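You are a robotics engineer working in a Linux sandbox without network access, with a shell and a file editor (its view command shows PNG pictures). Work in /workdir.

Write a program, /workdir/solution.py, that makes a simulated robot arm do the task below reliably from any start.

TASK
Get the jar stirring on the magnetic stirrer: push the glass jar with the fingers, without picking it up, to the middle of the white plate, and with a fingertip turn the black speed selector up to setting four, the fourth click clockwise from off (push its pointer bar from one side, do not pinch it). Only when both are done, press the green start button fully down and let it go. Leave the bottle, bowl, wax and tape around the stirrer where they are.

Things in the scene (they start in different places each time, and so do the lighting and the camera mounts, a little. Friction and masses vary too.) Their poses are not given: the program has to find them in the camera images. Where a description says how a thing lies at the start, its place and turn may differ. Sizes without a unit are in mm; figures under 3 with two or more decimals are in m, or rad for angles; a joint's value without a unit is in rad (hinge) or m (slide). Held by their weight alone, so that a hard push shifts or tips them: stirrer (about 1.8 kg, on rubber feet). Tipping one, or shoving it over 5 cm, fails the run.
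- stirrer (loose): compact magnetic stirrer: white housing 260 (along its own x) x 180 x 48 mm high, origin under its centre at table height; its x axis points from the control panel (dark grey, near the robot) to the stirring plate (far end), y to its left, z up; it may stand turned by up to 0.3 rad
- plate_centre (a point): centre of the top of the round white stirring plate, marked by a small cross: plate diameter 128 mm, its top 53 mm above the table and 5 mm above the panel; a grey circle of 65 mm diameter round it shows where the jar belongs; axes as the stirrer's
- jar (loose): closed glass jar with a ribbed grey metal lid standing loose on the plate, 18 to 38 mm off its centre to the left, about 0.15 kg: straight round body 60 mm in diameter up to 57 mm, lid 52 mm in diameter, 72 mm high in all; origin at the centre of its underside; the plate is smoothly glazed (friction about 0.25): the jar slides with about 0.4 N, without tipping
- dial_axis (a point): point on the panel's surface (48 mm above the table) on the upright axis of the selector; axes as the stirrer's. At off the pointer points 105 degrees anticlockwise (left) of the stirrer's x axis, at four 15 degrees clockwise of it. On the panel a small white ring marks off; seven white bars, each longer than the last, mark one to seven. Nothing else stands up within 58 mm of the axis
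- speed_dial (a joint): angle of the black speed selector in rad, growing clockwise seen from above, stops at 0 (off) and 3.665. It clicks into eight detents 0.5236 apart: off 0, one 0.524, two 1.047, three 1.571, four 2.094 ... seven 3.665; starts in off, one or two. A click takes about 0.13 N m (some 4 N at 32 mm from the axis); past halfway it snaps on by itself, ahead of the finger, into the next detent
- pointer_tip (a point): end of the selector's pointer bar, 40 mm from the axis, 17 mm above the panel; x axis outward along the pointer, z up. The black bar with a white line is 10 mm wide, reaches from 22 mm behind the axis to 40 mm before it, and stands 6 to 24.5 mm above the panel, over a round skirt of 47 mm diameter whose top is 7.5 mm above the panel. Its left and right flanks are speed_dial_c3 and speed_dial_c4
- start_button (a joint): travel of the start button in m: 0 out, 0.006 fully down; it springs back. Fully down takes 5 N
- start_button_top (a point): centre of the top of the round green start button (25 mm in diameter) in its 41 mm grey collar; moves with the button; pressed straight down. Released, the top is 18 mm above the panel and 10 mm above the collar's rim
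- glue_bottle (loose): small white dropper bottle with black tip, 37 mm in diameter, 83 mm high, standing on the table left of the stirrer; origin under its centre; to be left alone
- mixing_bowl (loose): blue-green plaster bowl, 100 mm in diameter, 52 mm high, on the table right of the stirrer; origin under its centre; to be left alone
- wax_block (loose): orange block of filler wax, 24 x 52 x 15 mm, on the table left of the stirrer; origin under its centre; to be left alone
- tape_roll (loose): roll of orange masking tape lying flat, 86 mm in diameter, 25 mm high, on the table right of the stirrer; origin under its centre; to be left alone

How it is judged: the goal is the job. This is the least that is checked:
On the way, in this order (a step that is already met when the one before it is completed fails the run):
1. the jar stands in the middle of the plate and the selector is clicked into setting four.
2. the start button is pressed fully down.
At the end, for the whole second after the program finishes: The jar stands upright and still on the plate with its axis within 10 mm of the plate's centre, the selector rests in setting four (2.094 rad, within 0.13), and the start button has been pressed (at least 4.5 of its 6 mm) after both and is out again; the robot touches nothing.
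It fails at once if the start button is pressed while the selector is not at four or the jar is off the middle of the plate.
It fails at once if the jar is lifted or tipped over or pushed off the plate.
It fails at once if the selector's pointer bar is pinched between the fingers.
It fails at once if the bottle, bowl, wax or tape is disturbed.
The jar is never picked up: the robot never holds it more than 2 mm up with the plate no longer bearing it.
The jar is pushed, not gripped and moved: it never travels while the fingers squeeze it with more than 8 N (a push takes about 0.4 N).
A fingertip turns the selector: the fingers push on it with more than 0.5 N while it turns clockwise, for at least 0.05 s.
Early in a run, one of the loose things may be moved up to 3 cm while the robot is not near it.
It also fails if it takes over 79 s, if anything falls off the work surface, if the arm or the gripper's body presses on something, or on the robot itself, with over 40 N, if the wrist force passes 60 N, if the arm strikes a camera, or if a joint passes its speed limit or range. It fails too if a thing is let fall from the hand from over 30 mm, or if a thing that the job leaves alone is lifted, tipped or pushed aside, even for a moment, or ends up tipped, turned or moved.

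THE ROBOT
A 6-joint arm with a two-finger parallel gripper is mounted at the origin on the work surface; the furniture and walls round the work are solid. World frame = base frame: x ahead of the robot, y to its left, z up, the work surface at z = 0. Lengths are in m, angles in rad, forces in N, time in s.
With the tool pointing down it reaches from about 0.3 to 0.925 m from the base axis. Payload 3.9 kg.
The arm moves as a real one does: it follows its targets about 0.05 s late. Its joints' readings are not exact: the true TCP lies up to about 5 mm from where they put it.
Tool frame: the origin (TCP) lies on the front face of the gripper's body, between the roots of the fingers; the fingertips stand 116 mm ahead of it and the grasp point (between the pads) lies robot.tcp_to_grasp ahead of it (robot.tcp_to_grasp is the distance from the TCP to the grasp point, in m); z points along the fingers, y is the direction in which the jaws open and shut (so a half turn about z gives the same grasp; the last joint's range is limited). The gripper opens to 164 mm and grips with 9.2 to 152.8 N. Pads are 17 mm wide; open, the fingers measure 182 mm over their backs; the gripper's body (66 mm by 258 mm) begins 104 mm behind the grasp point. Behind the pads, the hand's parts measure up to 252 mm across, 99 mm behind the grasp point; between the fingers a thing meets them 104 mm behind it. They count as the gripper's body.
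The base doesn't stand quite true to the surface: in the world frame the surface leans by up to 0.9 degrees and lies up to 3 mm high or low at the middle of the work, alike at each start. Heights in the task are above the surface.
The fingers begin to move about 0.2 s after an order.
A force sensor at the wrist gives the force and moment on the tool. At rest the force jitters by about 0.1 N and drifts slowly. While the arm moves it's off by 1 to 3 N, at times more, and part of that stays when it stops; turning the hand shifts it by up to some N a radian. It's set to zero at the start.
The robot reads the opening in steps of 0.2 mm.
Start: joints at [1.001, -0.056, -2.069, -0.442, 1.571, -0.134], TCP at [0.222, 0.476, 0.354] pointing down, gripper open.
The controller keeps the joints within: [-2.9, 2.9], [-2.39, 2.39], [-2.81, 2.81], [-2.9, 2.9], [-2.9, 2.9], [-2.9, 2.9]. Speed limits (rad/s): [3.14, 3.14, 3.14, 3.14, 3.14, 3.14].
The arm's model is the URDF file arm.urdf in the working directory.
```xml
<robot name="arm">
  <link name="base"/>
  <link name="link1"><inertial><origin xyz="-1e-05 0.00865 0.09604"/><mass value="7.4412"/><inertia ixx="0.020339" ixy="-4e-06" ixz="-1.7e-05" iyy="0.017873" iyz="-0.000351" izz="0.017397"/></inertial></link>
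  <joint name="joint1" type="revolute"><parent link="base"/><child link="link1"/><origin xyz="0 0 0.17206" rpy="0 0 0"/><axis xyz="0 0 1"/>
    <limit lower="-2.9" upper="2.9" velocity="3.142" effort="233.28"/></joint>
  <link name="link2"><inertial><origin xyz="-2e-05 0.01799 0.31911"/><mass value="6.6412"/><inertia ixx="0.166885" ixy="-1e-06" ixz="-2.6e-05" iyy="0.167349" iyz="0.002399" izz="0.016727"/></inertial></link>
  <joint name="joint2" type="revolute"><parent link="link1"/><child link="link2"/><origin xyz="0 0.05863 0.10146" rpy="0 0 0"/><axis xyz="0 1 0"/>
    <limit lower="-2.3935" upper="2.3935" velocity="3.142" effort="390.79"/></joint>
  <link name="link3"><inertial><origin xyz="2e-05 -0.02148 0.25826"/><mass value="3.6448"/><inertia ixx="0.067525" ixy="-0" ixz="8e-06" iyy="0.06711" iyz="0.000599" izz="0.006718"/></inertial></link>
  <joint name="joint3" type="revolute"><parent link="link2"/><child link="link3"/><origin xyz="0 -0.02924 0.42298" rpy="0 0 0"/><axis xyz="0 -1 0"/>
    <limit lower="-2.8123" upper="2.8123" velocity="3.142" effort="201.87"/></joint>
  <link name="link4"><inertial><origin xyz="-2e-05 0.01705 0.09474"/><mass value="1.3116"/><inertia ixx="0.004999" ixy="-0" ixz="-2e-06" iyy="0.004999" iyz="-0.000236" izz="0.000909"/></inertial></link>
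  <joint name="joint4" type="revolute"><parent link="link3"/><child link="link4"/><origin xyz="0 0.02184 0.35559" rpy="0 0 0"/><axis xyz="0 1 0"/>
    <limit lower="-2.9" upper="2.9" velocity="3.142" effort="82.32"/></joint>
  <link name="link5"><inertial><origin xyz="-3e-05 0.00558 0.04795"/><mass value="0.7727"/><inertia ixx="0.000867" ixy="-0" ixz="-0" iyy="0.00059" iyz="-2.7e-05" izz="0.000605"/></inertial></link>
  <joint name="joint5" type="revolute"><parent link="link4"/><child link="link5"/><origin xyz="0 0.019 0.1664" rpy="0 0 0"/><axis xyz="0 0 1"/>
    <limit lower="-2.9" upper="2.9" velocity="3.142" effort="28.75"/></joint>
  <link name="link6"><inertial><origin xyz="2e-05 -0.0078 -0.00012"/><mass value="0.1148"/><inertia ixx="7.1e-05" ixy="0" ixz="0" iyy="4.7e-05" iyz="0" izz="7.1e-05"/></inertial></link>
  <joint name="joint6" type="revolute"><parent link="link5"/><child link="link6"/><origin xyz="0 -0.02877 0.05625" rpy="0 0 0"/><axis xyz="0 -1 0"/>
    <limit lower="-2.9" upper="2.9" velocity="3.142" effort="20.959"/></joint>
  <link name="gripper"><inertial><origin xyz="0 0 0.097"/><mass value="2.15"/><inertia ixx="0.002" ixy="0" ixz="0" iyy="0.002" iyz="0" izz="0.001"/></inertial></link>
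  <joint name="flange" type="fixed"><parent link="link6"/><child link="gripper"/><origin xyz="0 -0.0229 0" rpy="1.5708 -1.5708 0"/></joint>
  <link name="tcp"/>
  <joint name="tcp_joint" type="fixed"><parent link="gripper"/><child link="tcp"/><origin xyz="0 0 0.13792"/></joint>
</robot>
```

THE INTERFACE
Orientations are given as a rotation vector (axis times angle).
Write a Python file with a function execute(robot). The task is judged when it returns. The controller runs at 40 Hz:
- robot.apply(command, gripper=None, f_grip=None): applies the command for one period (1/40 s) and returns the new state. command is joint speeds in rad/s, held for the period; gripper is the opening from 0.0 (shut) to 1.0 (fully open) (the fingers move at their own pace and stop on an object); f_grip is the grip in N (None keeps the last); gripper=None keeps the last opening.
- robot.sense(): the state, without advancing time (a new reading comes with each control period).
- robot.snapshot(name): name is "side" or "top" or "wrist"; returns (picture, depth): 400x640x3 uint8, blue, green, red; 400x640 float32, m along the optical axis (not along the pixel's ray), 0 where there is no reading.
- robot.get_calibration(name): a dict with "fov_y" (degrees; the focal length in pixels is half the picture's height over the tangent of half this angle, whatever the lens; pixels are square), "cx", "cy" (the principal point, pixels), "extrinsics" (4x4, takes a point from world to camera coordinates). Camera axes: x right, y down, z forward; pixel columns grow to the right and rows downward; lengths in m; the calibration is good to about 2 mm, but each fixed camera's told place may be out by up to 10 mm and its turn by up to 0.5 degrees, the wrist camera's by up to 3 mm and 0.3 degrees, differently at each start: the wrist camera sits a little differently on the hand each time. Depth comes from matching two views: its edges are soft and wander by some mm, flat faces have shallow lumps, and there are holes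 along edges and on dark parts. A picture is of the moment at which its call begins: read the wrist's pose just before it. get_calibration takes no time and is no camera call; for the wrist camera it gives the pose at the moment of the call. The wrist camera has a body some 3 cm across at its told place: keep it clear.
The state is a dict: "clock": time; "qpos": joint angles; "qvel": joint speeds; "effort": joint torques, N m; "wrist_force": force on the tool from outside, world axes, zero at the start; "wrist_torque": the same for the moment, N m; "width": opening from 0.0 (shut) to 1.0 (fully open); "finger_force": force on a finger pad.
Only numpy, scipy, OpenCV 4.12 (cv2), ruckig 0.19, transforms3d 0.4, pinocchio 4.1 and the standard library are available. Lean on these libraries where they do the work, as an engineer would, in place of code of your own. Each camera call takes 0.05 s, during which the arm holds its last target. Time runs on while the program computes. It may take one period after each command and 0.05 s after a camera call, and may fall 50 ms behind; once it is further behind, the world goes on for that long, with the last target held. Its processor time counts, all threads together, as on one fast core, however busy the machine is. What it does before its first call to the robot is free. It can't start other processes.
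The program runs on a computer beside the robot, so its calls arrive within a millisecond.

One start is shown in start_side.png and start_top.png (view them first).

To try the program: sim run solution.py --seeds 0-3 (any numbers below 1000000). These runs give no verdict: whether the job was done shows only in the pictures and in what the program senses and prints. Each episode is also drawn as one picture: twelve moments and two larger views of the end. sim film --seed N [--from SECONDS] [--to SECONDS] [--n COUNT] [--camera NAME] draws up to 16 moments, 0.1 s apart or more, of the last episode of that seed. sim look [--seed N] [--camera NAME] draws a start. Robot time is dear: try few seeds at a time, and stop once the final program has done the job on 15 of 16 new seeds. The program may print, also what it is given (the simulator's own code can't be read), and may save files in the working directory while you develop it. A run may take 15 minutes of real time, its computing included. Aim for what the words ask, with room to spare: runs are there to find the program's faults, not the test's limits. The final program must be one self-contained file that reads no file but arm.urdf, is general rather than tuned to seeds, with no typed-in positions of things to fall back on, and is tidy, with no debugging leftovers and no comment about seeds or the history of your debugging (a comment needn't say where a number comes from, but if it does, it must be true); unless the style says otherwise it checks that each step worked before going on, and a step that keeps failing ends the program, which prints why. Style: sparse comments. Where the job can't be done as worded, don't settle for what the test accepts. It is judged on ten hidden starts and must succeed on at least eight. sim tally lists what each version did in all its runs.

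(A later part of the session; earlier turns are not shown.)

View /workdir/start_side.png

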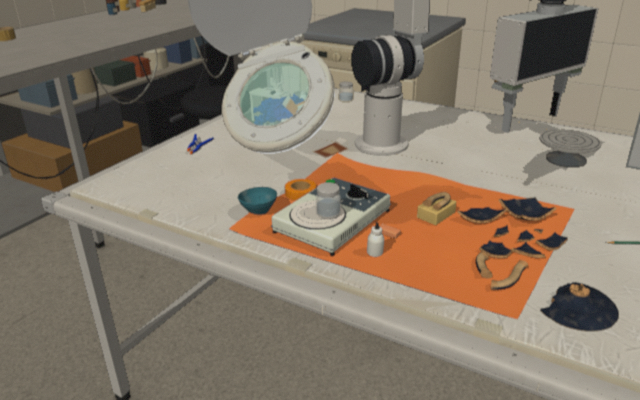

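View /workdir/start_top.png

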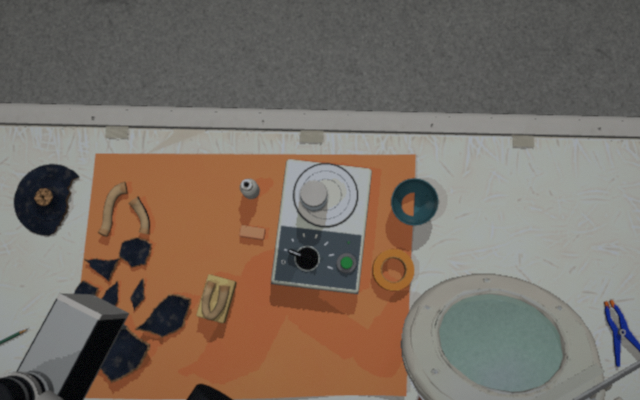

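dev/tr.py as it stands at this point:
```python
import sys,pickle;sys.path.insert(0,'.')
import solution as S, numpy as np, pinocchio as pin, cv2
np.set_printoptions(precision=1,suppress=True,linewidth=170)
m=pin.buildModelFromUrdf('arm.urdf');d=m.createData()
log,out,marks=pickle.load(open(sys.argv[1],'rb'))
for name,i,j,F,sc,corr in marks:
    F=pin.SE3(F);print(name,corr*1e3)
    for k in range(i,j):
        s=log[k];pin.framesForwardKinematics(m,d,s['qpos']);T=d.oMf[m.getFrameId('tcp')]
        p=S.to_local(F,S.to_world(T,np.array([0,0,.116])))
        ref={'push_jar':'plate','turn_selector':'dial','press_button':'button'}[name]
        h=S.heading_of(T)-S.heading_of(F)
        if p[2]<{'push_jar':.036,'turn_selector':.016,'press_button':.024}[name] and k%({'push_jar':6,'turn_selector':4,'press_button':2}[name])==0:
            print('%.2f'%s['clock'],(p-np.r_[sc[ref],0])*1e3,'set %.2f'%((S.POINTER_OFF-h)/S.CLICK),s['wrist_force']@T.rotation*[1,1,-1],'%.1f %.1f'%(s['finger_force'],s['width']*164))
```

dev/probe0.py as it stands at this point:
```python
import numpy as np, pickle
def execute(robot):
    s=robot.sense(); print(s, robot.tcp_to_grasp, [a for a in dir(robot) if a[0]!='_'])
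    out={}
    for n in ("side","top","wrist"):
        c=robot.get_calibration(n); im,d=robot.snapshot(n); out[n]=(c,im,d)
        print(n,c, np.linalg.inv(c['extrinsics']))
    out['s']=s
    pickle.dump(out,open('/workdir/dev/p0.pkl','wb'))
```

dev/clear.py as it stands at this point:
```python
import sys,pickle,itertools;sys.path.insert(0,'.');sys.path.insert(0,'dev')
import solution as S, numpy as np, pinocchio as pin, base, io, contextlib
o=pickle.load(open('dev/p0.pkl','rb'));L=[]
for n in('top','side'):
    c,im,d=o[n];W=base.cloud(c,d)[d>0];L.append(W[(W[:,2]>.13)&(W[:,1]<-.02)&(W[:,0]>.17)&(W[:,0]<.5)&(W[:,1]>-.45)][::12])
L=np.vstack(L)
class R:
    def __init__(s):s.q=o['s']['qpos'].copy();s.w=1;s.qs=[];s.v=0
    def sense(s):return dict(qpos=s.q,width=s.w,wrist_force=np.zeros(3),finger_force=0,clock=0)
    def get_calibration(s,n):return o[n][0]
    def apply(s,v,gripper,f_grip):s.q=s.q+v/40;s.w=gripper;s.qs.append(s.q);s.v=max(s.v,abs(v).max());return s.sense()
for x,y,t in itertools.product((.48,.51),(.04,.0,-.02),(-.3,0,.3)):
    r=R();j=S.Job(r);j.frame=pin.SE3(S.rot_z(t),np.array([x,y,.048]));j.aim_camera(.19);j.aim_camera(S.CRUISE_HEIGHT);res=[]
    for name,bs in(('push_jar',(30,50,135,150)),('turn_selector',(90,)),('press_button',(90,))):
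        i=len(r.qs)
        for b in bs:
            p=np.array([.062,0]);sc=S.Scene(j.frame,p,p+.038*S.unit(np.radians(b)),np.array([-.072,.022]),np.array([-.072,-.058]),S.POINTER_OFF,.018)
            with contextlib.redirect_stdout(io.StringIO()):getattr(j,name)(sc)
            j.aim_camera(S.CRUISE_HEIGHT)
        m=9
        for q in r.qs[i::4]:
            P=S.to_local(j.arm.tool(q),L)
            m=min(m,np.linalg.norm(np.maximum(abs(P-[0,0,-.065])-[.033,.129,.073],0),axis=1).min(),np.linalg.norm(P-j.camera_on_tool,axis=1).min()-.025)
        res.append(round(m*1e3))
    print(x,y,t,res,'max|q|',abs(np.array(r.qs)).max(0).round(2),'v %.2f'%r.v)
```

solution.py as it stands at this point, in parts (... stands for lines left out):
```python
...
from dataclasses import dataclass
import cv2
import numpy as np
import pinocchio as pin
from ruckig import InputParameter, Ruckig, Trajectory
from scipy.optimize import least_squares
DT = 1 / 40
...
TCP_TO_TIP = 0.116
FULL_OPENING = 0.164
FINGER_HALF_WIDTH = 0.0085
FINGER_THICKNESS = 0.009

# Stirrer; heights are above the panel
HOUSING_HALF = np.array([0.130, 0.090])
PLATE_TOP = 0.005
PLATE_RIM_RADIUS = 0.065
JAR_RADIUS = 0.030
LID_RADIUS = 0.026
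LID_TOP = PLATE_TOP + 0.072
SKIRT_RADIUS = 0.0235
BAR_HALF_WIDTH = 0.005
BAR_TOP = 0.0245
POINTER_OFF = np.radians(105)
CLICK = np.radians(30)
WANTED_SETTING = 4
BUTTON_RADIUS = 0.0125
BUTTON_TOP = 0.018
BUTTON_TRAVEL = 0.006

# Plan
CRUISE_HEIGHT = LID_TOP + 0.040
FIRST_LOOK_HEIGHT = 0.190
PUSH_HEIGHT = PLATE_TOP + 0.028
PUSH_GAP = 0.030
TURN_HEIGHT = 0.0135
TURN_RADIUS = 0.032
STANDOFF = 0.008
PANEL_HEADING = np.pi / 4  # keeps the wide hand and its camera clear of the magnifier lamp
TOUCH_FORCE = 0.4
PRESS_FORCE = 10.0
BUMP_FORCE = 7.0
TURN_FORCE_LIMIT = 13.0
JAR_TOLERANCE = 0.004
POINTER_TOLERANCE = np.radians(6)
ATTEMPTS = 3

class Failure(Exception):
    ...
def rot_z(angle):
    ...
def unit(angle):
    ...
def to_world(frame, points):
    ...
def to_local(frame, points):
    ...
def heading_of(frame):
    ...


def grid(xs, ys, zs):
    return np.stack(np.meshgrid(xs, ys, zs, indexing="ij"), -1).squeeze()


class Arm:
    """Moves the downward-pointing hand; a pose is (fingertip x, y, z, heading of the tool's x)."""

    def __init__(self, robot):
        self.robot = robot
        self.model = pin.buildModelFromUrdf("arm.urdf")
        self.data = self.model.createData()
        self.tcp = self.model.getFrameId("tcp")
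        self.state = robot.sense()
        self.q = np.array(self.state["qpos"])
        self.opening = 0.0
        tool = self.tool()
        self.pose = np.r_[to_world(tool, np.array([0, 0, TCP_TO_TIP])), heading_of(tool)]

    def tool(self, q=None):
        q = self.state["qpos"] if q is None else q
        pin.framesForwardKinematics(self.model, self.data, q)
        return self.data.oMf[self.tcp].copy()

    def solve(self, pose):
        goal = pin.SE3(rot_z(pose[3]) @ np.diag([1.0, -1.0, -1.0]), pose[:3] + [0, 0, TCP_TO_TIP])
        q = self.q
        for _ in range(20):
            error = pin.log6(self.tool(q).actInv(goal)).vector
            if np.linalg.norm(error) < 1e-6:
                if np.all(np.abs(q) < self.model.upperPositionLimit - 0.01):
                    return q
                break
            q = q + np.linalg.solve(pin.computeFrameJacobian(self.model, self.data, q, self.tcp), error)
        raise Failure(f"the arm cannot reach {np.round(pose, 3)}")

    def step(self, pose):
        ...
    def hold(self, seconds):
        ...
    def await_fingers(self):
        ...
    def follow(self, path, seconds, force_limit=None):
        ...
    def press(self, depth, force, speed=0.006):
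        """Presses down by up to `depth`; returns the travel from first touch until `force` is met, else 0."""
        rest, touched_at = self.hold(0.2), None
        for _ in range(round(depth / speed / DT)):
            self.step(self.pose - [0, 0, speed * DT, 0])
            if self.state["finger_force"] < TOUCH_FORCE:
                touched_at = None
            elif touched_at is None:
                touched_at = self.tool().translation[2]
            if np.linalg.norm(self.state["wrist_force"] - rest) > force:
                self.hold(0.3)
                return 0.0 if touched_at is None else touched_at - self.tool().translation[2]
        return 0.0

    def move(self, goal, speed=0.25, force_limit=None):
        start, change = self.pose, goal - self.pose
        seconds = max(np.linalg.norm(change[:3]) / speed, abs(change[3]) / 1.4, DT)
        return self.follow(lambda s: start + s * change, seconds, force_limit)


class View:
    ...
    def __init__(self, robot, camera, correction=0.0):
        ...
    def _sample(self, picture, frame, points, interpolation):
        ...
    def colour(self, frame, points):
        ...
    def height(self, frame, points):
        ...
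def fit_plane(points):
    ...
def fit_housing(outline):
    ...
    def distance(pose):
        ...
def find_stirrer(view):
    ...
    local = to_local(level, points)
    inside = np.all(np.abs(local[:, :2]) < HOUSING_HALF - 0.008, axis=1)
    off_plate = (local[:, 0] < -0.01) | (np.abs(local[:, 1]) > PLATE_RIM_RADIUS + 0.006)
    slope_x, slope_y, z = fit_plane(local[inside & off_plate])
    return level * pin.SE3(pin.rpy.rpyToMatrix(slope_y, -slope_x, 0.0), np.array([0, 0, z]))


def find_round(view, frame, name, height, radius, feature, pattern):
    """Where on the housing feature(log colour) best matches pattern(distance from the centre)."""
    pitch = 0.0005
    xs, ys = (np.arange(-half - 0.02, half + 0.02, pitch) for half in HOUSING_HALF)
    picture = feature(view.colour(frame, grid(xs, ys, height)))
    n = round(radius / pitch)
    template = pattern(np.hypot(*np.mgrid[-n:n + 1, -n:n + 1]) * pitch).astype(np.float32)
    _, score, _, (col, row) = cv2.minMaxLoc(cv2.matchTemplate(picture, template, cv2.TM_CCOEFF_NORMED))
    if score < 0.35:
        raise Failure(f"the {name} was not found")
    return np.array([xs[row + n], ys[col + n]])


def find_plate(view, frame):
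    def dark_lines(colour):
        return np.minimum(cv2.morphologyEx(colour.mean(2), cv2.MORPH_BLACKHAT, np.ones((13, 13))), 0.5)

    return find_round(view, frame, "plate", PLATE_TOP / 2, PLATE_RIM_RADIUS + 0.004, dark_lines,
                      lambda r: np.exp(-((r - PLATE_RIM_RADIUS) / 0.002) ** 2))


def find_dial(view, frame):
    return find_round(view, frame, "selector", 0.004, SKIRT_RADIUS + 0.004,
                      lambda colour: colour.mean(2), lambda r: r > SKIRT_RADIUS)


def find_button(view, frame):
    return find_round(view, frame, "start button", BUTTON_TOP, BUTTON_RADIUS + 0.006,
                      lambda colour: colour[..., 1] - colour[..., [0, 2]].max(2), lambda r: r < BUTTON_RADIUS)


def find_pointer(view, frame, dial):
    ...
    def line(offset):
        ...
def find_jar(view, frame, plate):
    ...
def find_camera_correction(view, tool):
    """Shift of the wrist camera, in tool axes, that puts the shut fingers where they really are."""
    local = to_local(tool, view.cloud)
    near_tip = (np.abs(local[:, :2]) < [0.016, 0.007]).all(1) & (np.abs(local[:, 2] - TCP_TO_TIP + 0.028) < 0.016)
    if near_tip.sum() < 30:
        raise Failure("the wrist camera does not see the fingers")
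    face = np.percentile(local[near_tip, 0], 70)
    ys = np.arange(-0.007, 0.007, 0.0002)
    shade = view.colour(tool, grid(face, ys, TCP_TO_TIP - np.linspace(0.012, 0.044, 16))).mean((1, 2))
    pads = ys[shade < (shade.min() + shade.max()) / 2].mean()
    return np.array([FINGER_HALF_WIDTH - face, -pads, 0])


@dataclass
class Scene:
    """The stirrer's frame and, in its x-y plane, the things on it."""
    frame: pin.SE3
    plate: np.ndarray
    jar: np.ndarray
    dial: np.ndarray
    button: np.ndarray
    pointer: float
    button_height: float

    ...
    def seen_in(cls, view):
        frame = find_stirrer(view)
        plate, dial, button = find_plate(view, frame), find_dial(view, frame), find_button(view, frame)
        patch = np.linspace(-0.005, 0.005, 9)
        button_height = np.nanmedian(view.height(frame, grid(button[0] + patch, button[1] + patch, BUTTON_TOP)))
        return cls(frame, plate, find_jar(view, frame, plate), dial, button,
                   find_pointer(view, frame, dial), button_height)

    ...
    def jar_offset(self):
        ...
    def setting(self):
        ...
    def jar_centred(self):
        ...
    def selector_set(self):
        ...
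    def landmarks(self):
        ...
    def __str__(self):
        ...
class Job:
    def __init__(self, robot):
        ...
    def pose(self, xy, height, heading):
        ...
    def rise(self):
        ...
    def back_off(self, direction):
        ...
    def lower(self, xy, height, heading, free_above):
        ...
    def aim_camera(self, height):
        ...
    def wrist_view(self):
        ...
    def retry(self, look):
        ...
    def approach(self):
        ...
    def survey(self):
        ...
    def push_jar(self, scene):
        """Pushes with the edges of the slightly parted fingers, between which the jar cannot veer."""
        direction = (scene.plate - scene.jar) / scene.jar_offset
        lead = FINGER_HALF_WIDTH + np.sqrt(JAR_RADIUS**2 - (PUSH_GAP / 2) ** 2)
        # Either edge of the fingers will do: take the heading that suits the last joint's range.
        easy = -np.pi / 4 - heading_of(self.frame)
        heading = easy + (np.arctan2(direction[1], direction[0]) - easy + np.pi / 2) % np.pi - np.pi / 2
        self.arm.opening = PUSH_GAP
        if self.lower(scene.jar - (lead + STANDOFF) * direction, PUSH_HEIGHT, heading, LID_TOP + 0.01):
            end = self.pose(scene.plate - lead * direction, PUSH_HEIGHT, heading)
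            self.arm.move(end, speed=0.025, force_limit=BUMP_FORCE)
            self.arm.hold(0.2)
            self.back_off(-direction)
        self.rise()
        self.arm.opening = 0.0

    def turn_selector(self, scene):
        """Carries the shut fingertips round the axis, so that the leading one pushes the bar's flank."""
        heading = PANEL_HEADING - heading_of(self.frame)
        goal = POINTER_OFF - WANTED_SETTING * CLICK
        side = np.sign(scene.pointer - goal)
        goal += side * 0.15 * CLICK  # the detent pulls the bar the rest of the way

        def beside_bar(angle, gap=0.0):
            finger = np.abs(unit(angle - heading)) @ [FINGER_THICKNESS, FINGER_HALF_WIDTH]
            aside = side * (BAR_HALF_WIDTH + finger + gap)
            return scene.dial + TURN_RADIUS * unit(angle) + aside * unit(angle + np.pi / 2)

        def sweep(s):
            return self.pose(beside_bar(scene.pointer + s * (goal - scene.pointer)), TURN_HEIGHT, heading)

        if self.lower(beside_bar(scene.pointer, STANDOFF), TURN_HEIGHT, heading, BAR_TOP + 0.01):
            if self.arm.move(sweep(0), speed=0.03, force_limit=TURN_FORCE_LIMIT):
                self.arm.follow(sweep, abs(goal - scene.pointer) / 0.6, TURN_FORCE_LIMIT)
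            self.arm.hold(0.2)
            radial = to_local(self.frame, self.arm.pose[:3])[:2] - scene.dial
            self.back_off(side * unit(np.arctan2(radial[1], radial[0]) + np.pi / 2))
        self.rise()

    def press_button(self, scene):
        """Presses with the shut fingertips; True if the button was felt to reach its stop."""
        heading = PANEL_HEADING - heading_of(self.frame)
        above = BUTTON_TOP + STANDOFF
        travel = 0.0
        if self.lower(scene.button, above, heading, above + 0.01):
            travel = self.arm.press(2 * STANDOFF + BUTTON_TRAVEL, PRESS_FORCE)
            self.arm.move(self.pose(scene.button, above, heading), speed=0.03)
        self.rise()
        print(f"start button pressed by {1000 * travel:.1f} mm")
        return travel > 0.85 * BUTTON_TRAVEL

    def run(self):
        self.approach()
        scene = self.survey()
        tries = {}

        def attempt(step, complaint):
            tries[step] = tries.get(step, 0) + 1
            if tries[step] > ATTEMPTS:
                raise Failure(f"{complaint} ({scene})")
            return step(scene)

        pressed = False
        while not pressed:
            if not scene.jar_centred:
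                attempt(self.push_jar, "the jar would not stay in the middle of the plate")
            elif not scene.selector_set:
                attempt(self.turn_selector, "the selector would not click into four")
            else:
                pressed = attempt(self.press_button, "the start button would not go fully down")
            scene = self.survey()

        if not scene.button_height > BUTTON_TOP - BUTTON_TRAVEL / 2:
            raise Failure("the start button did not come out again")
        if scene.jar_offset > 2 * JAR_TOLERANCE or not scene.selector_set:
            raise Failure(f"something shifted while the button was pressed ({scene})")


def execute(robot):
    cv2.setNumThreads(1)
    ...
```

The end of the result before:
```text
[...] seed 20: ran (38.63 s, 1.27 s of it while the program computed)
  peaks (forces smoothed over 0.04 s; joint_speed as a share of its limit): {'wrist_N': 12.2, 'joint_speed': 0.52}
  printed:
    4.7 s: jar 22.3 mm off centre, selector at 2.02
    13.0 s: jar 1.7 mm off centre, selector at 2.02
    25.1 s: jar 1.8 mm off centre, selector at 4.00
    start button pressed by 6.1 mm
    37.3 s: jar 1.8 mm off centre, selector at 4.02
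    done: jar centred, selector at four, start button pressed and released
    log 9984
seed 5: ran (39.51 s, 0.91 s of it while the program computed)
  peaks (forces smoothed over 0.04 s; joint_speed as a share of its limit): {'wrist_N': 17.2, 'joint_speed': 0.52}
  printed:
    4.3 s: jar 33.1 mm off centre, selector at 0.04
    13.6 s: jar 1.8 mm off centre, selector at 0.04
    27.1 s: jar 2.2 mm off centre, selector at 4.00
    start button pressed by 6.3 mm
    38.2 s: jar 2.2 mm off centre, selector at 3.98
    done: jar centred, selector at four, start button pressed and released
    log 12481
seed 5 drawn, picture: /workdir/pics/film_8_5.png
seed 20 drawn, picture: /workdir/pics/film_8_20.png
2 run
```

```bash
cd /workdir; python3 dev/tr.py dev/r_12481.pkl | sed -n '/turn_sel/,/press_b/p'; python3 dev/tr.py dev/r_9984.pkl | sed -n '/turn_sel/,/press_b/p' | sed -n '12,45p'; sim film --seed 20 --from 17 --to 33 --n 12 --camera top
```

```text
turn_selector [-0.3 -1.9  0. ]
17.51 [-30.6  25.3  15.3] set 2.38 [ 0.   0.6 -0.4] 0.0 0.5
17.61 [-30.6  25.3  14. ] set 2.38 [-0.1  0.2 -0.4] 0.0 0.5
17.71 [-30.5  25.3  13.8] set 2.38 [ 0.   0.3 -0.2] 0.0 0.5
17.81 [-30.5  25.3  13.8] set 2.38 [ 0.   0.3 -0.2] 0.0 0.5
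17.91 [-30.5  25.3  13.8] set 2.38 [-0.   0.4 -0.1] 0.0 0.5
18.01 [-30.5  25.3  13.8] set 2.38 [-0.   0.3 -0.1] 0.0 0.5
18.11 [-30.6  25.4  13.6] set 2.38 [-0.3  0.3 -0.3] 0.0 0.5
18.21 [-29.2  25.8  13.6] set 2.38 [-0.9  0.1  0.4] 0.0 0.5
18.31 [-26.9  26.3  13.7] set 2.38 [-0.  -0.4  0.1] 0.0 0.5
18.41 [-24.6  26.8  13.8] set 2.38 [0.1 0.3 0.4] 0.0 0.5
18.51 [-23.2  27.2  13.8] set 2.38 [-0.1  1.  -0.1] 0.0 0.5
18.61 [-22.8  27.3  13.8] set 2.38 [0.1 0.4 0.2] 0.0 0.5
18.71 [-22.7  27.3  13.8] set 2.38 [0.  0.3 0.2] 0.0 0.5
18.81 [-22.8  27.3  13.8] set 2.38 [-0.   0.3  0.2] 0.0 0.5
18.91 [-22.7  27.3  13.8] set 2.38 [-0.1  0.3  0.3] 0.0 0.5
19.01 [-22.6  27.4  13.9] set 2.38 [-0.4  0.1  0.1] 0.0 0.5
19.11 [-22.   27.9  13.9] set 2.38 [-0.3  0.5 -0.2] 0.0 0.5
19.21 [-21.2  28.6  13.7] set 2.38 [-3.6  1.3  0.6] 1.4 0.5
19.31 [-20.   29.2  13.5] set 2.38 [-6.2  2.8  1.8] 2.4 0.5
19.41 [-18.4  30.2  13.5] set 2.38 [-4.8  2.4  0.9] 1.7 0.5
19.51 [-16.6  31.5  13.6] set 2.38 [-3.6  1.5 -0.7] 1.2 0.5
19.61 [-14.4  33.1  13.8] set 2.38 [-1.   0.6 -0.3] 0.4 0.5
19.71 [-12.2  34.3  14. ] set 2.38 [ 0.5  0.1 -0. ] 0.0 0.5
19.81 [-10.2  35.1  14. ] set 2.38 [ 0.3  0.5 -0. ] 0.0 0.5
19.91 [-8.2 35.7 14. ] set 2.38 [ 0.1  0.7 -0.2] 0.0 0.5
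20.01 [-6.4 36.  13.7] set 2.38 [-3.7  0.4  0.9] 1.3 0.5
20.11 [-4.6 35.9 13.4] set 2.38 [-5.7 -0.7  1.9] 2.0 0.5
20.21 [-2.2 36.  13.4] set 2.38 [-4.7 -0.2  0.5] 1.6 0.5
20.31 [ 0.4 36.1 13.6] set 2.38 [-2.8 -0.7 -0.7] 0.9 0.5
20.41 [ 3.1 36.2 13.9] set 2.38 [-1.   0.1 -0.6] 0.4 0.5
20.51 [ 5.7 36.3 14.1] set 2.37 [ 0.5  0.4 -0.1] 0.0 0.5
20.61 [ 8.1 35.7 14.1] set 2.37 [ 0.6  0.3 -0.1] 0.0 0.5
20.71 [10.3 34.8 14. ] set 2.37 [-0.9  0.7 -0.4] 0.0 0.5
20.81 [12.4 33.8 13.8] set 2.38 [-2.6 -1.9  0.7] 1.1 0.5
20.91 [14.1 32.7 13.5] set 2.38 [-4.2 -2.8  2.3] 1.8 0.5
21.01 [16.4 31.3 13.5] set 2.38 [-2.4 -1.8  0. ] 1.2 0.5
21.11 [18.7 29.9 13.6] set 2.38 [-1.9 -1.6 -0. ] 1.1 0.5
21.21 [20.7 28.9 13.9] set 2.38 [-0.8 -0.5 -0. ] 0.5 0.5
21.31 [22.5 28.  14.2] set 2.38 [0.8 0.6 0.4] 0.0 0.5
21.41 [24.  27.1 14.2] set 2.38 [0.5 0.2 0.6] 0.0 0.5
21.51 [25.2 26.  14.1] set 2.38 [ 0.   0.2 -0.1] 0.0 0.5
21.61 [26.4 24.9 13.9] set 2.38 [-1.3 -2.1  1.1] 1.0 0.5
21.71 [27.2 23.9 13.6] set 2.38 [-2.9 -5.8  2.5] 2.4 0.5
21.81 [28.3 22.7 13.4] set 2.37 [-1.4 -5.1  1. ] 2.0 0.5
21.91 [29.6 21.2 13.4] set 2.37 [-1.1 -4.  -0.2] 1.4 0.5
22.01 [31.1 19.4 13.6] set 2.38 [-0.7 -2.  -0.4] 1.0 0.5
22.11 [32.7 17.2 14. ] set 2.38 [ 0.6 -0.8 -0.2] 0.3 0.5
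22.21 [33.9 15.  14.1] set 2.38 [0.6 0.7 0.1] 0.0 0.5
22.31 [34.6 13.2 14.1] set 2.38 [ 0.4  0.2 -0. ] 0.0 0.5
22.41 [35.1 11.8 14. ] set 2.38 [0.3 0.7 0.5] 0.0 0.5
22.51 [35.2 11.1 13.9] set 2.38 [-0.4  0.5  0.1] 0.0 0.5
22.61 [35.2 11.  13.9] set 2.38 [0.  0.1 0.1] 0.0 0.5
22.71 [35.2 11.  13.9] set 2.38 [-0.1  0.1  0.1] 0.0 0.5
22.81 [35.2 11.  13.9] set 2.38 [0.1 0.2 0.1] 0.0 0.5
22.91 [35.2 11.  13.9] set 2.38 [-0.1  0.1  0.1] 0.0 0.5
23.01 [35.2 11.3 13.9] set 2.38 [ 0.1  0.6 -0.3] 0.0 0.5
23.11 [35.  13.  13.9] set 2.38 [ 0.2  0.8 -0.5] 0.0 0.5
23.21 [34.1 15.5 13.7] set 2.38 [ 0.  -0.   0.3] 0.0 0.5
23.31 [33.1 17.7 13.6] set 2.38 [-0.4 -0.9 -0.3] 0.0 0.5
23.41 [32.7 18.7 13.7] set 2.38 [-0.   0.3  0.3] 0.0 0.5
23.51 [32.7 18.9 13.8] set 2.38 [-0.   0.4  0.2] 0.0 0.5
23.61 [32.5 18.9 14.8] set 2.38 [-0.4  0.5 -1. ] 0.0 0.5
press_button [-0.3 -1.9  0. ]
18.07 [12.6 33.5 13.8] set 2.16 [-0.3 -0.2  0. ] 0.3 0.5
18.17 [13.  33.  13.8] set 2.16 [ 0.7 -1.7  0.5] 0.8 0.5
18.27 [13.1 32.9 13.8] set 2.16 [ 0.8 -1.7  0.2] 0.8 0.5
18.37 [13.1 32.9 13.8] set 2.16 [ 1.  -1.8  0.2] 0.8 0.5
18.47 [13.1 32.9 13.8] set 2.16 [ 0.9 -1.9  0.1] 0.9 0.5
18.57 [13.2 32.8 13.8] set 2.16 [ 0.9 -2.6  0.1] 1.1 0.5
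18.67 [13.8 32.5 13.7] set 2.16 [-0.3 -3.9  1.5] 1.8 0.5
18.77 [15.  31.7 13.6] set 2.16 [-3.1 -4.   1.9] 1.9 0.5
18.87 [16.6 30.9 13.5] set 2.16 [-2.3 -3.5  0.2] 1.6 0.5
18.97 [18.4 30.3 13.7] set 2.16 [-0.9 -2.5 -0.5] 1.1 0.5
19.07 [20.4 29.5 14. ] set 2.16 [-0.2 -1.7 -0.1] 0.5 0.5
19.17 [22.2 28.5 14.2] set 2.16 [ 0.6 -0.  -0.2] 0.1 0.5
19.27 [23.8 27.4 14.2] set 2.16 [0.6 0.2 0.2] 0.0 0.5
19.37 [25.1 26.3 14.1] set 2.16 [ 0.2 -0.2  0.6] 0.0 0.5
19.47 [26.4 25.1 14. ] set 2.16 [ 0.1 -0.9  0.1] 0.0 0.5
19.57 [27.5 23.9 13.7] set 2.16 [-0.2 -3.2  1.4] 1.3 0.5
19.67 [28.5 22.8 13.5] set 2.16 [-0.6 -5.   0.9] 2.0 0.5
19.77 [29.8 21.3 13.5] set 2.16 [-0.3 -4.6  0.6] 2.0 0.5
19.87 [31.1 19.5 13.5] set 2.16 [-0.1 -4.7  0.6] 1.8 0.5
19.97 [32.3 17.6 13.6] set 2.16 [ 0.3 -3.6 -0.9] 1.4 0.5
20.07 [33.6 15.5 13.9] set 2.16 [ 0.3 -2.4  0. ] 0.7 0.5
20.17 [34.7 13.1 14.1] set 2.16 [ 0.2 -0.7 -0.4] 0.2 0.5
20.27 [35.3 11.5 14.2] set 2.16 [0.4 0.1 0.5] 0.0 0.5
20.37 [35.4 10.8 14.1] set 2.16 [0.2 0.  0.4] 0.0 0.5
20.47 [35.4 10.7 14. ] set 2.16 [ 0.3 -0.2  0.3] 0.0 0.5
20.57 [35.3 10.7 14. ] set 2.16 [ 0.4 -0.1  0.4] 0.0 0.5
20.67 [35.3 10.7 14. ] set 2.16 [ 0.3 -0.1  0.3] 0.0 0.5
20.77 [35.3 10.7 14. ] set 2.16 [ 0.3 -0.1  0.4] 0.0 0.5
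20.87 [35.3 11.3 14. ] set 2.16 [-0.6 -0.4  0.1] 0.0 0.5
20.97 [34.7 13.4 13.8] set 2.16 [0.1 0.5 0.1] 0.0 0.5
21.07 [33.5 16.  13.5] set 2.16 [0.2 0.3 0.2] 0.0 0.5
21.17 [32.9 18.  13.6] set 2.16 [ 0.3 -0.3  0.2] 0.0 0.5
21.27 [32.7 18.7 13.7] set 2.16 [ 0.3 -0.  -0.1] 0.0 0.5
21.37 [32.7 18.7 13.8] set 2.16 [-0.1 -0.  -0.7] 0.0 0.5
picture: /workdir/pics/part_0_20.png
```

View /workdir/pics/part_0_20.png

```bash
cd /workdir; cat > dev/off2.py <<'E'
import sys,pickle,glob;sys.path.insert(0,'.')
import solution as S, numpy as np, pinocchio as pin, cv2
np.set_printoptions(precision=2,suppress=True,linewidth=170)
m=pin.buildModelFromUrdf('arm.urdf');d=m.createData()
class R:
    def __init__(s,o,f):s.o=o;s.f=f
    def get_calibration(s,n):return s.o['c']
    def snapshot(s,n):return s.f(s.o['im']),s.o['d']
rng=np.random.default_rng(0)
def g(k):return lambda im:np.clip(im*np.array(k)+rng.normal(0,2,im.shape),0,255).astype('u1')
for fn in glob.glob('dev/r_*.pkl'):
    log,out,marks=pickle.load(open(fn,'rb'))
    for o in (out[3],out[-1]):
        ref=S.Scene.seen_in(S.View(R(o,lambda x:x),'w'));res=[]
        for k in (.3,.5,1.6,2.2,[.7,1,1.2],[1.25,.95,.7]):
            try:s=S.Scene.seen_in(S.View(R(o,g(k)),'w'));res.append('%.1f/%.2f'%(abs(s.landmarks()-ref.landmarks()).max()*1e3,s.setting-ref.setting))
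            except S.Failure as e:res.append(str(e))
        print(fn,res)
E
python3 dev/off2.py; sed -n '345,420p' solution.py
```

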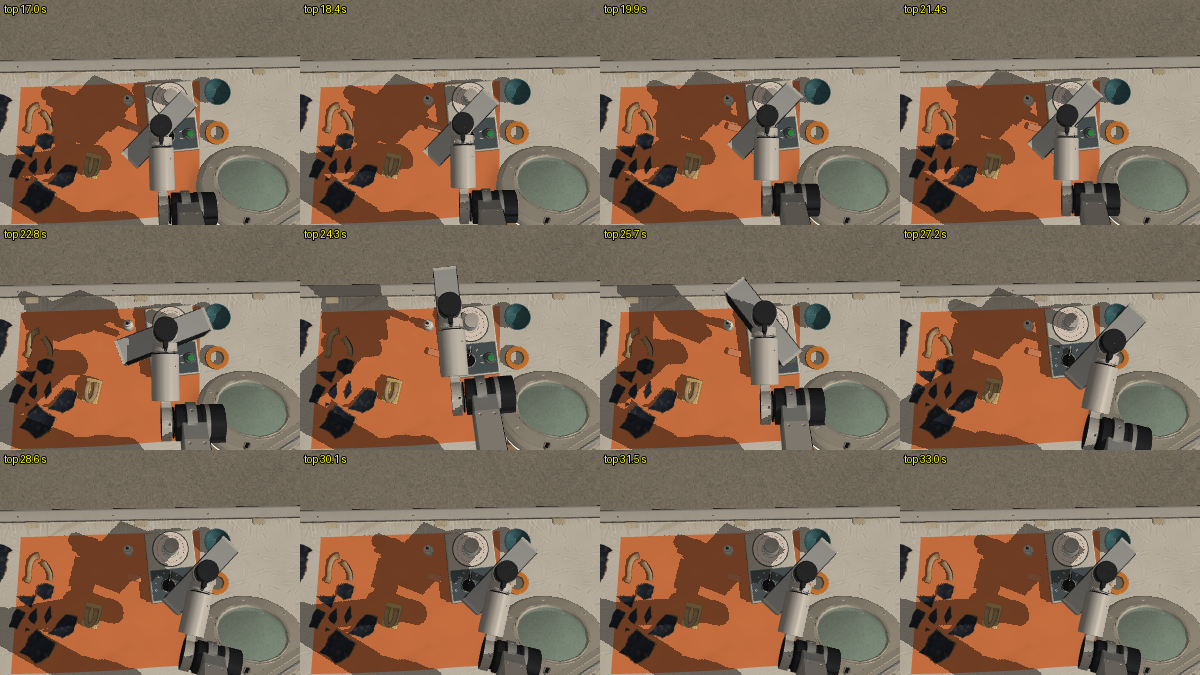

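```text
dev/r_13396.pkl ['0.0/0.00', '0.0/0.00', '0.0/0.02', '153.3/0.02', '0.0/0.00', '0.0/0.00']
dev/r_13396.pkl ['0.0/0.00', '0.5/0.00', '0.0/0.00', '155.1/0.00', '0.5/0.00', '0.0/0.00']
dev/r_12481.pkl ['0.0/0.00', '0.0/0.00', '0.5/0.00', '119.8/0.00', '0.0/0.00', '0.5/0.00']
dev/r_12481.pkl ['0.0/0.00', '0.0/0.00', '0.5/0.02', '0.9/0.02', '0.0/0.00', '0.0/0.00']
dev/r_9984.pkl ['0.5/0.00', '0.5/0.00', '0.0/0.00', '0.5/0.00', '0.0/0.00', '0.0/0.00']
dev/r_9984.pkl ['0.5/0.00', '0.5/0.00', '0.0/0.00', '0.0/0.00', '0.5/0.00', '0.0/0.00']
dev/r_11960.pkl ['0.5/-0.02', '0.5/0.00', '152.4/-0.02', '0.5/-0.02', '0.5/0.00', '0.5/0.00']
dev/r_11960.pkl ['0.0/0.00', '0.0/0.00', '0.0/0.00', '0.5/-0.04', '0.0/0.00', '0.0/0.00']
    @property
    def jar_offset(self):
        return np.linalg.norm(self.jar - self.plate)

    @property
    def setting(self):
        return (POINTER_OFF - self.pointer) / CLICK

    @property
    def jar_centred(self):
        return self.jar_offset < JAR_TOLERANCE

    @property
    def selector_set(self):
        return abs(self.setting - WANTED_SETTING) * CLICK < POINTER_TOLERANCE

    def landmarks(self):
        return to_world(self.frame, np.c_[[self.plate, self.jar, self.dial, self.button], np.zeros(4)])

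    def __str__(self):
        return f"jar {1000 * self.jar_offset:.1f} mm off centre, selector at {self.setting:.2f}"


class Job:
    def __init__(self, robot):
        self.robot = robot
        self.arm = Arm(robot)
        self.correction = np.zeros(3)
        self.frame = None
        tool = self.arm.tool()
        camera = np.linalg.inv(robot.get_calibration("wrist")["extrinsics"])[:3, 3]
        self.camera_on_tool = to_local(tool, camera)

    def pose(self, xy, height, heading):
        """Hand pose for a fingertip place and heading given in the stirrer's frame."""
        return np.r_[to_world(self.frame, np.r_[xy, height]), heading_of(self.frame) + heading]

    def rise(self):
        here = to_local(self.frame, self.arm.pose[:3])
        self.arm.move(self.arm.pose + [0, 0, max(CRUISE_HEIGHT - here[2], 0), 0], speed=0.2)

    def back_off(self, direction):
        self.arm.move(self.arm.pose + np.r_[self.frame.rotation[:, :2] @ direction * STANDOFF, 0], speed=0.04)

    def lower(self, xy, height, heading, free_above):
        """Travels over xy and comes straight down, feeling its way below `free_above`."""
        self.arm.move(self.pose(xy, CRUISE_HEIGHT, heading))
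        self.arm.await_fingers()
        self.arm.move(self.pose(xy, free_above, heading), speed=0.15)
        return self.arm.move(self.pose(xy, height, heading), speed=0.04, force_limit=BUMP_FORCE)

    def aim_camera(self, height):
        """Puts the wrist camera over the housing, with the hand to the left of it."""
        ahead, aside = self.camera_on_tool[:2]
        self.arm.move(self.pose([0.02 + aside, ahead], height, -np.pi / 2))
        self.arm.hold(0.3)

    def wrist_view(self):
        return View(self.robot, "wrist", self.arm.tool().rotation @ self.correction)

    def retry(self, look):
        for attempt in range(1, ATTEMPTS + 1):
            try:
                return look()
            except Failure:
                if attempt == ATTEMPTS:
                    raise
                self.arm.hold(0.3)

    def approach(self):
        self.frame = self.retry(lambda: find_stirrer(View(self.robot, "top")))
        self.aim_camera(FIRST_LOOK_HEIGHT)
        self.arm.await_fingers()
        self.correction = self.retry(lambda: find_camera_correction(self.wrist_view(), self.arm.tool()))
        self.frame = self.retry(lambda: find_stirrer(self.wrist_view()))
```

```bash
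cd /workdir; python3 - <<'E'
s=open('solution.py').read()
s=s.replace('''def find_round(view, frame, name, height, radius, feature, pattern):
    """Where on the housing feature(log colour) best matches pattern(distance from the centre)."""
    pitch = 0.0005
    xs, ys = (np.arange(-half - 0.02, half + 0.02, pitch) for half in HOUSING_HALF)
''','''def find_round(view, frame, name, span, height, radius, feature, pattern):
    """Where in a span of the housing's length feature(log colour) best matches pattern(radius)."""
    pitch = 0.0005
    xs, ys = np.arange(*span, pitch), np.arange(-HOUSING_HALF[1], HOUSING_HALF[1], pitch)
''')
s=s.replace('"plate", PLATE_TOP / 2','"plate", PLATE_SPAN, PLATE_TOP / 2').replace('"selector", 0.004','"selector", PANEL_SPAN, 0.004').replace('"start button", BUTTON_TOP','"start button", PANEL_SPAN, BUTTON_TOP')
s=s.replace("PLATE_TOP = 0.005\n","PANEL_SPAN = (-0.125, -0.015)\nPLATE_SPAN = (-0.030, 0.150)\nPLATE_TOP = 0.005\n")
s=s.replace('''        return cls(frame, plate,''','''        if not BUTTON_TOP - BUTTON_TRAVEL / 2 < button_height < BUTTON_TOP + BUTTON_TRAVEL:
            raise Failure("the start button is not seen standing out of the panel")
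        return cls(frame, plate,''')
s=s.replace('''        return cls(frame, plate, find_jar(view, frame, plate), dial, button,
                   find_pointer(view, frame, dial), button_height)''','''        return cls(frame, plate, find_jar(view, frame, plate), dial, button, find_pointer(view, frame, dial))''')
s=s.replace("    button_height: float\n","")
s=s.replace('''        if not scene.button_height > BUTTON_TOP - BUTTON_TRAVEL / 2:
            raise Failure("the start button did not come out again")
''','')
open('solution.py','w').write(s)
E
python3 dev/off2.py
cat > dev/clear2.py <<'E'
import sys,pickle,itertools;sys.path.insert(0,'.');sys.path.insert(0,'dev')
import solution as S, numpy as np, pinocchio as pin, base, cv2
np.set_printoptions(precision=3,suppress=True,linewidth=170)
o=pickle.load(open('dev/p0.pkl','rb'));L=[]
for n in('top','side'):
    c,im,d=o[n];d=d*(cv2.erode((d>0).astype('u1'),np.ones((3,3)))>0);W=base.cloud(c,d)[d>0];L.append(W[(W[:,2]>.13)&(W[:,1]<-.02)&(W[:,0]>.05)&(W[:,0]<.5)&(W[:,1]>-.45)&((W[:,0]>.16)|(W[:,1]<-.13))])
L=np.vstack(L)
for x in np.arange(.1,.4,.03):
    print('%.2f'%x,[round(float(np.percentile(q[:,2],98)),2) if len(q:=L[(abs(L[:,0]-x)<.015)&(abs(L[:,1]-y)<.015)])>5 else 0 for y in np.arange(-.05,-.27,-.03)])
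class R:
    def sense(s):return dict(qpos=o['s']['qpos'])
a=S.Arm(R())
for b in [(.454,-.047),(.431,.002),(.452,-.013),(.43,-.05),(.42,-.07),(.46,-.077),(.41,0),(.49,-.06)]:
    a.q=np.array([0,0,-2.5,-1,1.57,0]);q=a.solve(np.array([*b,.06,np.pi/4]));a.tool(q);J=a.data.oMi[4];P=S.to_local(J,L)
    dd=np.hypot(np.maximum(np.hypot(P[:,0],P[:,2])-.052,0),np.maximum(abs(P[:,1]+.045)-.085,0))
    print(b,J.translation,np.percentile(dd,.02).round(3))
E
python3 dev/clear2.py; sim film --seed 20 --from 30 --to 33 --n 4 --camera side
```

```text
dev/r_13396.pkl ['0.0/0.00', '0.0/0.00', '0.0/0.02', '0.5/0.02', '0.0/0.00', '0.0/0.00']
dev/r_13396.pkl ['0.0/0.00', '0.5/0.00', '0.0/0.00', '0.5/0.00', '0.5/0.00', '0.0/0.00']
dev/r_12481.pkl ['0.0/0.00', '0.0/0.00', '0.5/0.00', 'the start button is not seen standing out of the panel', '0.0/0.00', '0.5/0.00']
dev/r_12481.pkl ['0.0/0.00', '0.0/0.00', '0.5/0.02', '0.9/0.02', '0.0/0.00', '0.0/0.00']
dev/r_9984.pkl ['0.5/0.00', '0.5/0.00', '0.0/0.00', '0.5/0.00', '0.0/0.00', '0.0/0.00']
dev/r_9984.pkl ['0.5/0.00', '0.5/0.00', '0.0/0.00', '0.0/0.00', '0.5/0.00', '0.0/0.00']
dev/r_11960.pkl ['0.5/-0.02', '0.5/0.00', '0.5/-0.02', '0.5/-0.02', '0.5/0.00', '0.5/0.00']
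dev/r_11960.pkl ['0.0/0.00', '0.0/0.00', '0.0/0.00', '0.5/-0.04', '0.0/0.00', '0.0/0.00']
0.10 [0, 0, 0, 0, 0, 0, 0, 0]
0.13 [0, 0, 0, 0, 0, 0, 0.35, 0]
0.16 [0, 0, 0, 0, 0.45, 0.44, 0.38, 0.34]
0.19 [0, 0.28, 0.3, 0.3, 0.45, 0.45, 0.45, 0.41]
0.22 [0.26, 0.28, 0.29, 0.29, 0.29, 0.3, 0.45, 0.45]
0.25 [0.25, 0.26, 0.27, 0.26, 0.27, 0.27, 0.53, 0.26]
0.28 [0.23, 0.23, 0.24, 0.24, 0.25, 0.25, 0.25, 0.25]
0.31 [0.21, 0.22, 0.21, 0.22, 0.23, 0.23, 0.23, 0.23]
0.34 [0.18, 0.18, 0.18, 0.19, 0.2, 0.2, 0.2, 0.2]
0.37 [0, 0.15, 0.16, 0.16, 0.16, 0.16, 0.16, 0.16]
0.40 [0, 0, 0, 0.14, 0.14, 0.14, 0.14, 0.14]
(0.454, -0.047) [ 0.234 -0.009  0.366] 0.015
(0.431, 0.002) [0.208 0.018 0.366] 0.021
(0.452, -0.013) [0.23  0.009 0.366] 0.018
(0.43, -0.05) [ 0.211 -0.007  0.366] 0.015
(0.42, -0.07) [ 0.203 -0.016  0.366] 0.016
(0.46, -0.077) [ 0.243 -0.026  0.366] 0.012
(0.41, 0) [0.187 0.019 0.366] 0.025
(0.49, -0.06) [ 0.27  -0.02   0.366] 0.024
picture: /workdir/pics/part_1_20.png
```

View /workdir/pics/part_1_20.png

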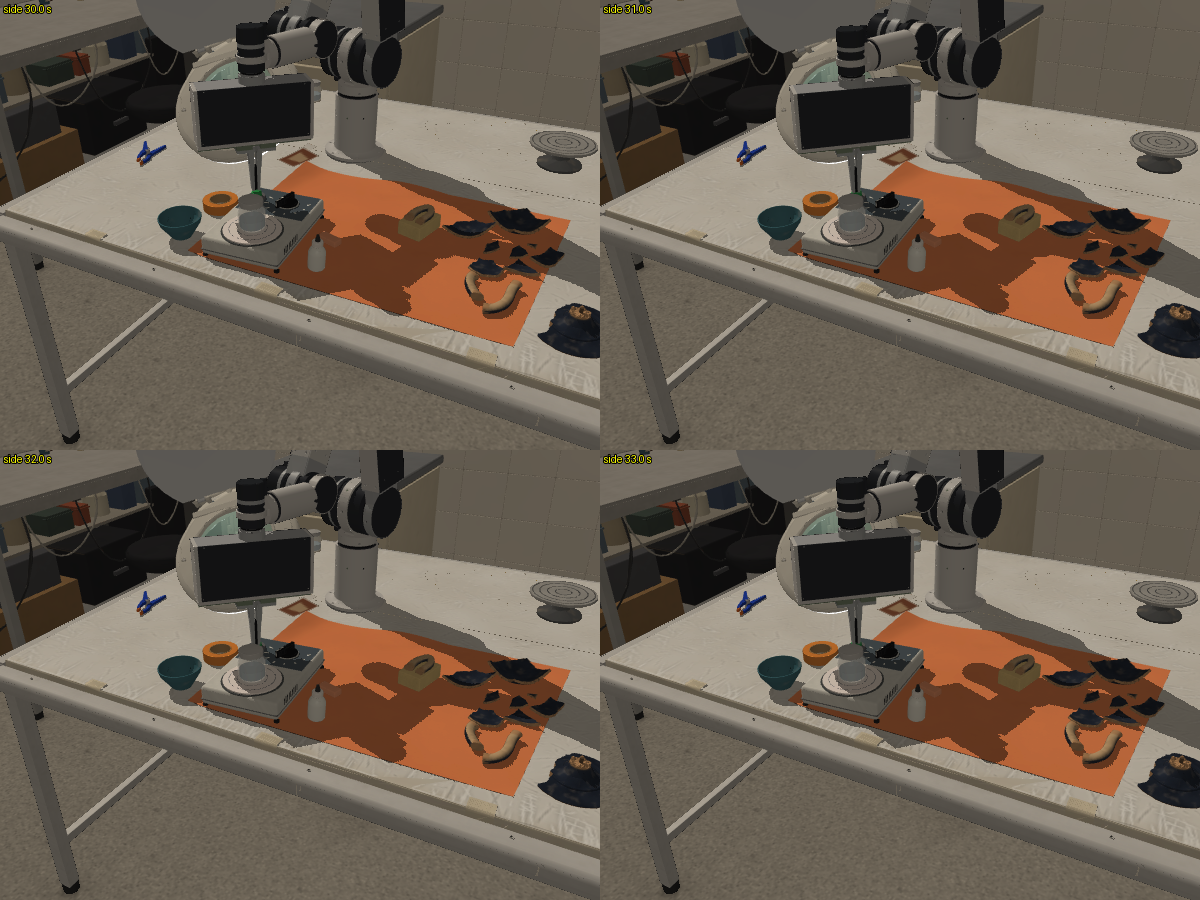

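```bash
cd /workdir; python3 - <<'E'
s=open('solution.py').read()
def rep(a,b):
    global s
    assert a in s,a
    s=s.replace(a,b)
rep('''PANEL_HEADING = np.pi / 4  # keeps the wide hand and its camera clear of the magnifier lamp
''','''PANEL_HEADING = np.pi / 4  # keeps the wide hand and its camera clear of the magnifier lamp
PANEL_LEAN = 0.1  # lifts the arm's wrist away from the lamp and spares the elbow's range
''')
rep('''    """Moves the downward-pointing hand; a pose is (fingertip x, y, z, heading of the tool's x)."""''',
'''    """Moves the downward-pointing hand; a pose is (fingertip x, y, z, heading, lean away from the base)."""''')
rep("heading_of(tool)]","heading_of(tool), 0.0]")
rep('''        goal = pin.SE3(rot_z(pose[3]) @ np.diag([1.0, -1.0, -1.0]), pose[:3] + [0, 0, TCP_TO_TIP])
''','''        turn = pin.rpy.rpyToMatrix(0.0, float(pose[4]), 0.0) @ rot_z(pose[3]) @ np.diag([1.0, -1.0, -1.0])
        goal = pin.SE3(turn, pose[:3] - TCP_TO_TIP * turn[:, 2])
''')
rep('''    def solve(self''','''    def shifted(self, offset):
        return self.pose + np.r_[offset, 0, 0]

    def solve(self''')
rep("self.step(self.pose - [0, 0, speed * DT, 0])","self.step(self.shifted([0, 0, -speed * DT]))")
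rep("abs(change[3]) / 1.4, DT)","abs(change[3]) / 1.4, abs(change[4]) / 0.3, DT)")
rep('''    def pose(self, xy, height, heading):''','''    def pose(self, xy, height, heading, lean=0.0):''')
rep("heading_of(self.frame) + heading]","heading_of(self.frame) + heading, lean]")
rep("self.arm.pose + [0, 0, max(CRUISE_HEIGHT - here[2], 0), 0]","self.arm.shifted([0, 0, CRUISE_HEIGHT - here[2]])")
rep("self.arm.pose + np.r_[self.frame.rotation[:, :2] @ direction * STANDOFF, 0]","self.arm.shifted(self.frame.rotation[:, :2] @ direction * STANDOFF)")
rep("def lower(self, xy, height, heading, free_above):","def lower(self, xy, height, free_above, heading, lean=0.0):")
rep("self.pose(xy, CRUISE_HEIGHT, heading)","self.pose(xy, CRUISE_HEIGHT, heading, lean)")
rep("self.pose(xy, free_above, heading)","self.pose(xy, free_above, heading, lean)")
rep("self.pose(xy, height, heading), speed","self.pose(xy, height, heading, lean), speed")
rep("PUSH_HEIGHT, heading, LID_TOP + 0.01)","PUSH_HEIGHT, LID_TOP + 0.01, heading)")
rep("TURN_HEIGHT, heading, BAR_TOP + 0.01)","TURN_HEIGHT, BAR_TOP + 0.01, heading, PANEL_LEAN)")
rep('''            return self.pose(beside_bar(scene.pointer + s * (goal - scene.pointer)), TURN_HEIGHT, heading)
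''','''            angle = scene.pointer + s * (goal - scene.pointer)
            return self.pose(beside_bar(angle), TURN_HEIGHT, heading, PANEL_LEAN)
''')
rep("above, heading, above + 0.01)","above, above + 0.01, heading, PANEL_LEAN)")
rep("self.pose(scene.button, above, heading), speed","self.pose(scene.button, above, heading, PANEL_LEAN), speed")
rep("TURN_HEIGHT = 0.0135","TURN_HEIGHT = 0.0145")
open('solution.py','w').write(s)
E
sed -i 's/np.pi\/4\]))/np.pi\/4,S.PANEL_LEAN]))/' dev/clear2.py; python3 dev/clear2.py | tail -8
sed -i 's/,S.POINTER_OFF,.018)/,S.POINTER_OFF)/; s/itertools.product((.48,.51),(.04,.0,-.02),(-.3,0,.3))/itertools.product((.445,.48,.59),(.07,.0,.24),(-.3,.3))/' dev/clear.py; python3 dev/clear.py 2>&1 | tail -20
cat solution.py dev/tail.py > dev/logged.py; sim run dev/logged.py --seeds 20,48
```

```text
(0.454, -0.047) [ 0.265 -0.012  0.386] 0.042
(0.431, 0.002) [0.24  0.016 0.386] 0.042
(0.452, -0.013) [0.261 0.006 0.386] 0.046
(0.43, -0.05) [ 0.241 -0.011  0.386] 0.034
(0.42, -0.07) [ 0.234 -0.021  0.385] 0.029
(0.46, -0.077) [ 0.273 -0.03   0.385] 0.038
(0.41, 0) [0.219 0.017 0.386] 0.039
(0.49, -0.06) [ 0.301 -0.024  0.386] 0.058
0.445 0.07 -0.3 [77, 125, 59] max|q| [1.   0.35 2.67 1.04 1.59 2.  ] v 1.56
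0.445 0.07 0.3 [61, 75, 54] max|q| [1.   0.41 2.69 1.05 1.58 2.45] v 1.67
0.445 0.0 -0.3 [32, 87, 13] max|q| [1.   0.35 2.67 1.04 1.57 1.86] v 1.58
0.445 0.0 0.3 [27, 29, 8] max|q| [1.   0.44 2.71 1.05 1.57 2.33] v 1.67
0.445 0.24 -0.3 [211, 258, 184] max|q| [1.   0.43 2.55 1.   1.62 2.3 ] v 1.51
0.445 0.24 0.3 [215, 215, 172] max|q| [1.   0.45 2.53 1.01 1.62 2.72] v 1.62
0.48 0.07 -0.3 [102, 143, 84] max|q| [1.   0.41 2.58 1.01 1.59 1.99] v 1.55
0.48 0.07 0.3 [86, 100, 78] max|q| [1.   0.39 2.61 1.03 1.58 2.45] v 1.65
0.48 0.0 -0.3 [55, 111, 36] max|q| [1.   0.4  2.58 1.02 1.57 1.86] v 1.56
0.48 0.0 0.3 [53, 53, 32] max|q| [1.   0.37 2.63 1.04 1.57 2.33] v 1.65
0.48 0.24 -0.3 [226, 273, 204] max|q| [1.   0.48 2.47 0.98 1.62 2.27] v 1.51
0.48 0.24 0.3 [228, 230, 197] max|q| [1.   0.5  2.45 0.98 1.61 2.7 ] v 1.61
0.59 0.07 -0.3 [180, 215, 162] max|q| [1.   0.6  2.29 0.91 1.58 1.97] v 1.53
0.59 0.07 0.3 [174, 178, 156] max|q| [1.   0.58 2.34 0.93 1.58 2.43] v 1.60
0.59 0.0 -0.3 [141, 189, 113] max|q| [1.   0.59 2.29 0.91 1.57 1.86] v 1.54
0.59 0.0 0.3 [145, 130, 109] max|q| [1.   0.56 2.35 0.94 1.57 2.33] v 1.60
0.59 0.24 -0.3 [294, 325, 274] max|q| [1.   0.66 2.19 0.87 1.61 2.21] v 1.50
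0.59 0.24 0.3 [283, 291, 275] max|q| [1.   0.68 2.19 0.87 1.61 2.65] v 1.58
seed 20: ran (37.94 s, 0.77 s of it while the program computed)
  peaks (forces smoothed over 0.04 s; joint_speed as a share of its limit): {'wrist_N': 14.03, 'joint_speed': 0.51}
  printed:
    4.7 s: jar 22.4 mm off centre, selector at 2.02
    12.9 s: jar 1.9 mm off centre, selector at 2.06
    24.6 s: jar 1.4 mm off centre, selector at 4.02
    start button pressed by 6.5 mm
    36.6 s: jar 1.7 mm off centre, selector at 4.02
    done: jar centred, selector at four, start button pressed and released
    log 9984
seed 48: ran (37.66 s, 0.33 s of it while the program computed)
  peaks (forces smoothed over 0.04 s; joint_speed as a share of its limit): {'wrist_N': 14.37, 'joint_speed': 0.51}
  printed:
    4.2 s: jar 29.1 mm off centre, selector at 1.02
    12.5 s: jar 1.1 mm off centre, selector at 1.04
    25.1 s: jar 1.2 mm off centre, selector at 3.98
    start button pressed by 6.5 mm
    36.4 s: jar 0.9 mm off centre, selector at 4.02
    done: jar centred, selector at four, start button pressed and released
    log 12479
seed 20 drawn, picture: /workdir/pics/film_10_20.png
seed 48 drawn, picture: /workdir/pics/film_10_48.png
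2 run
```

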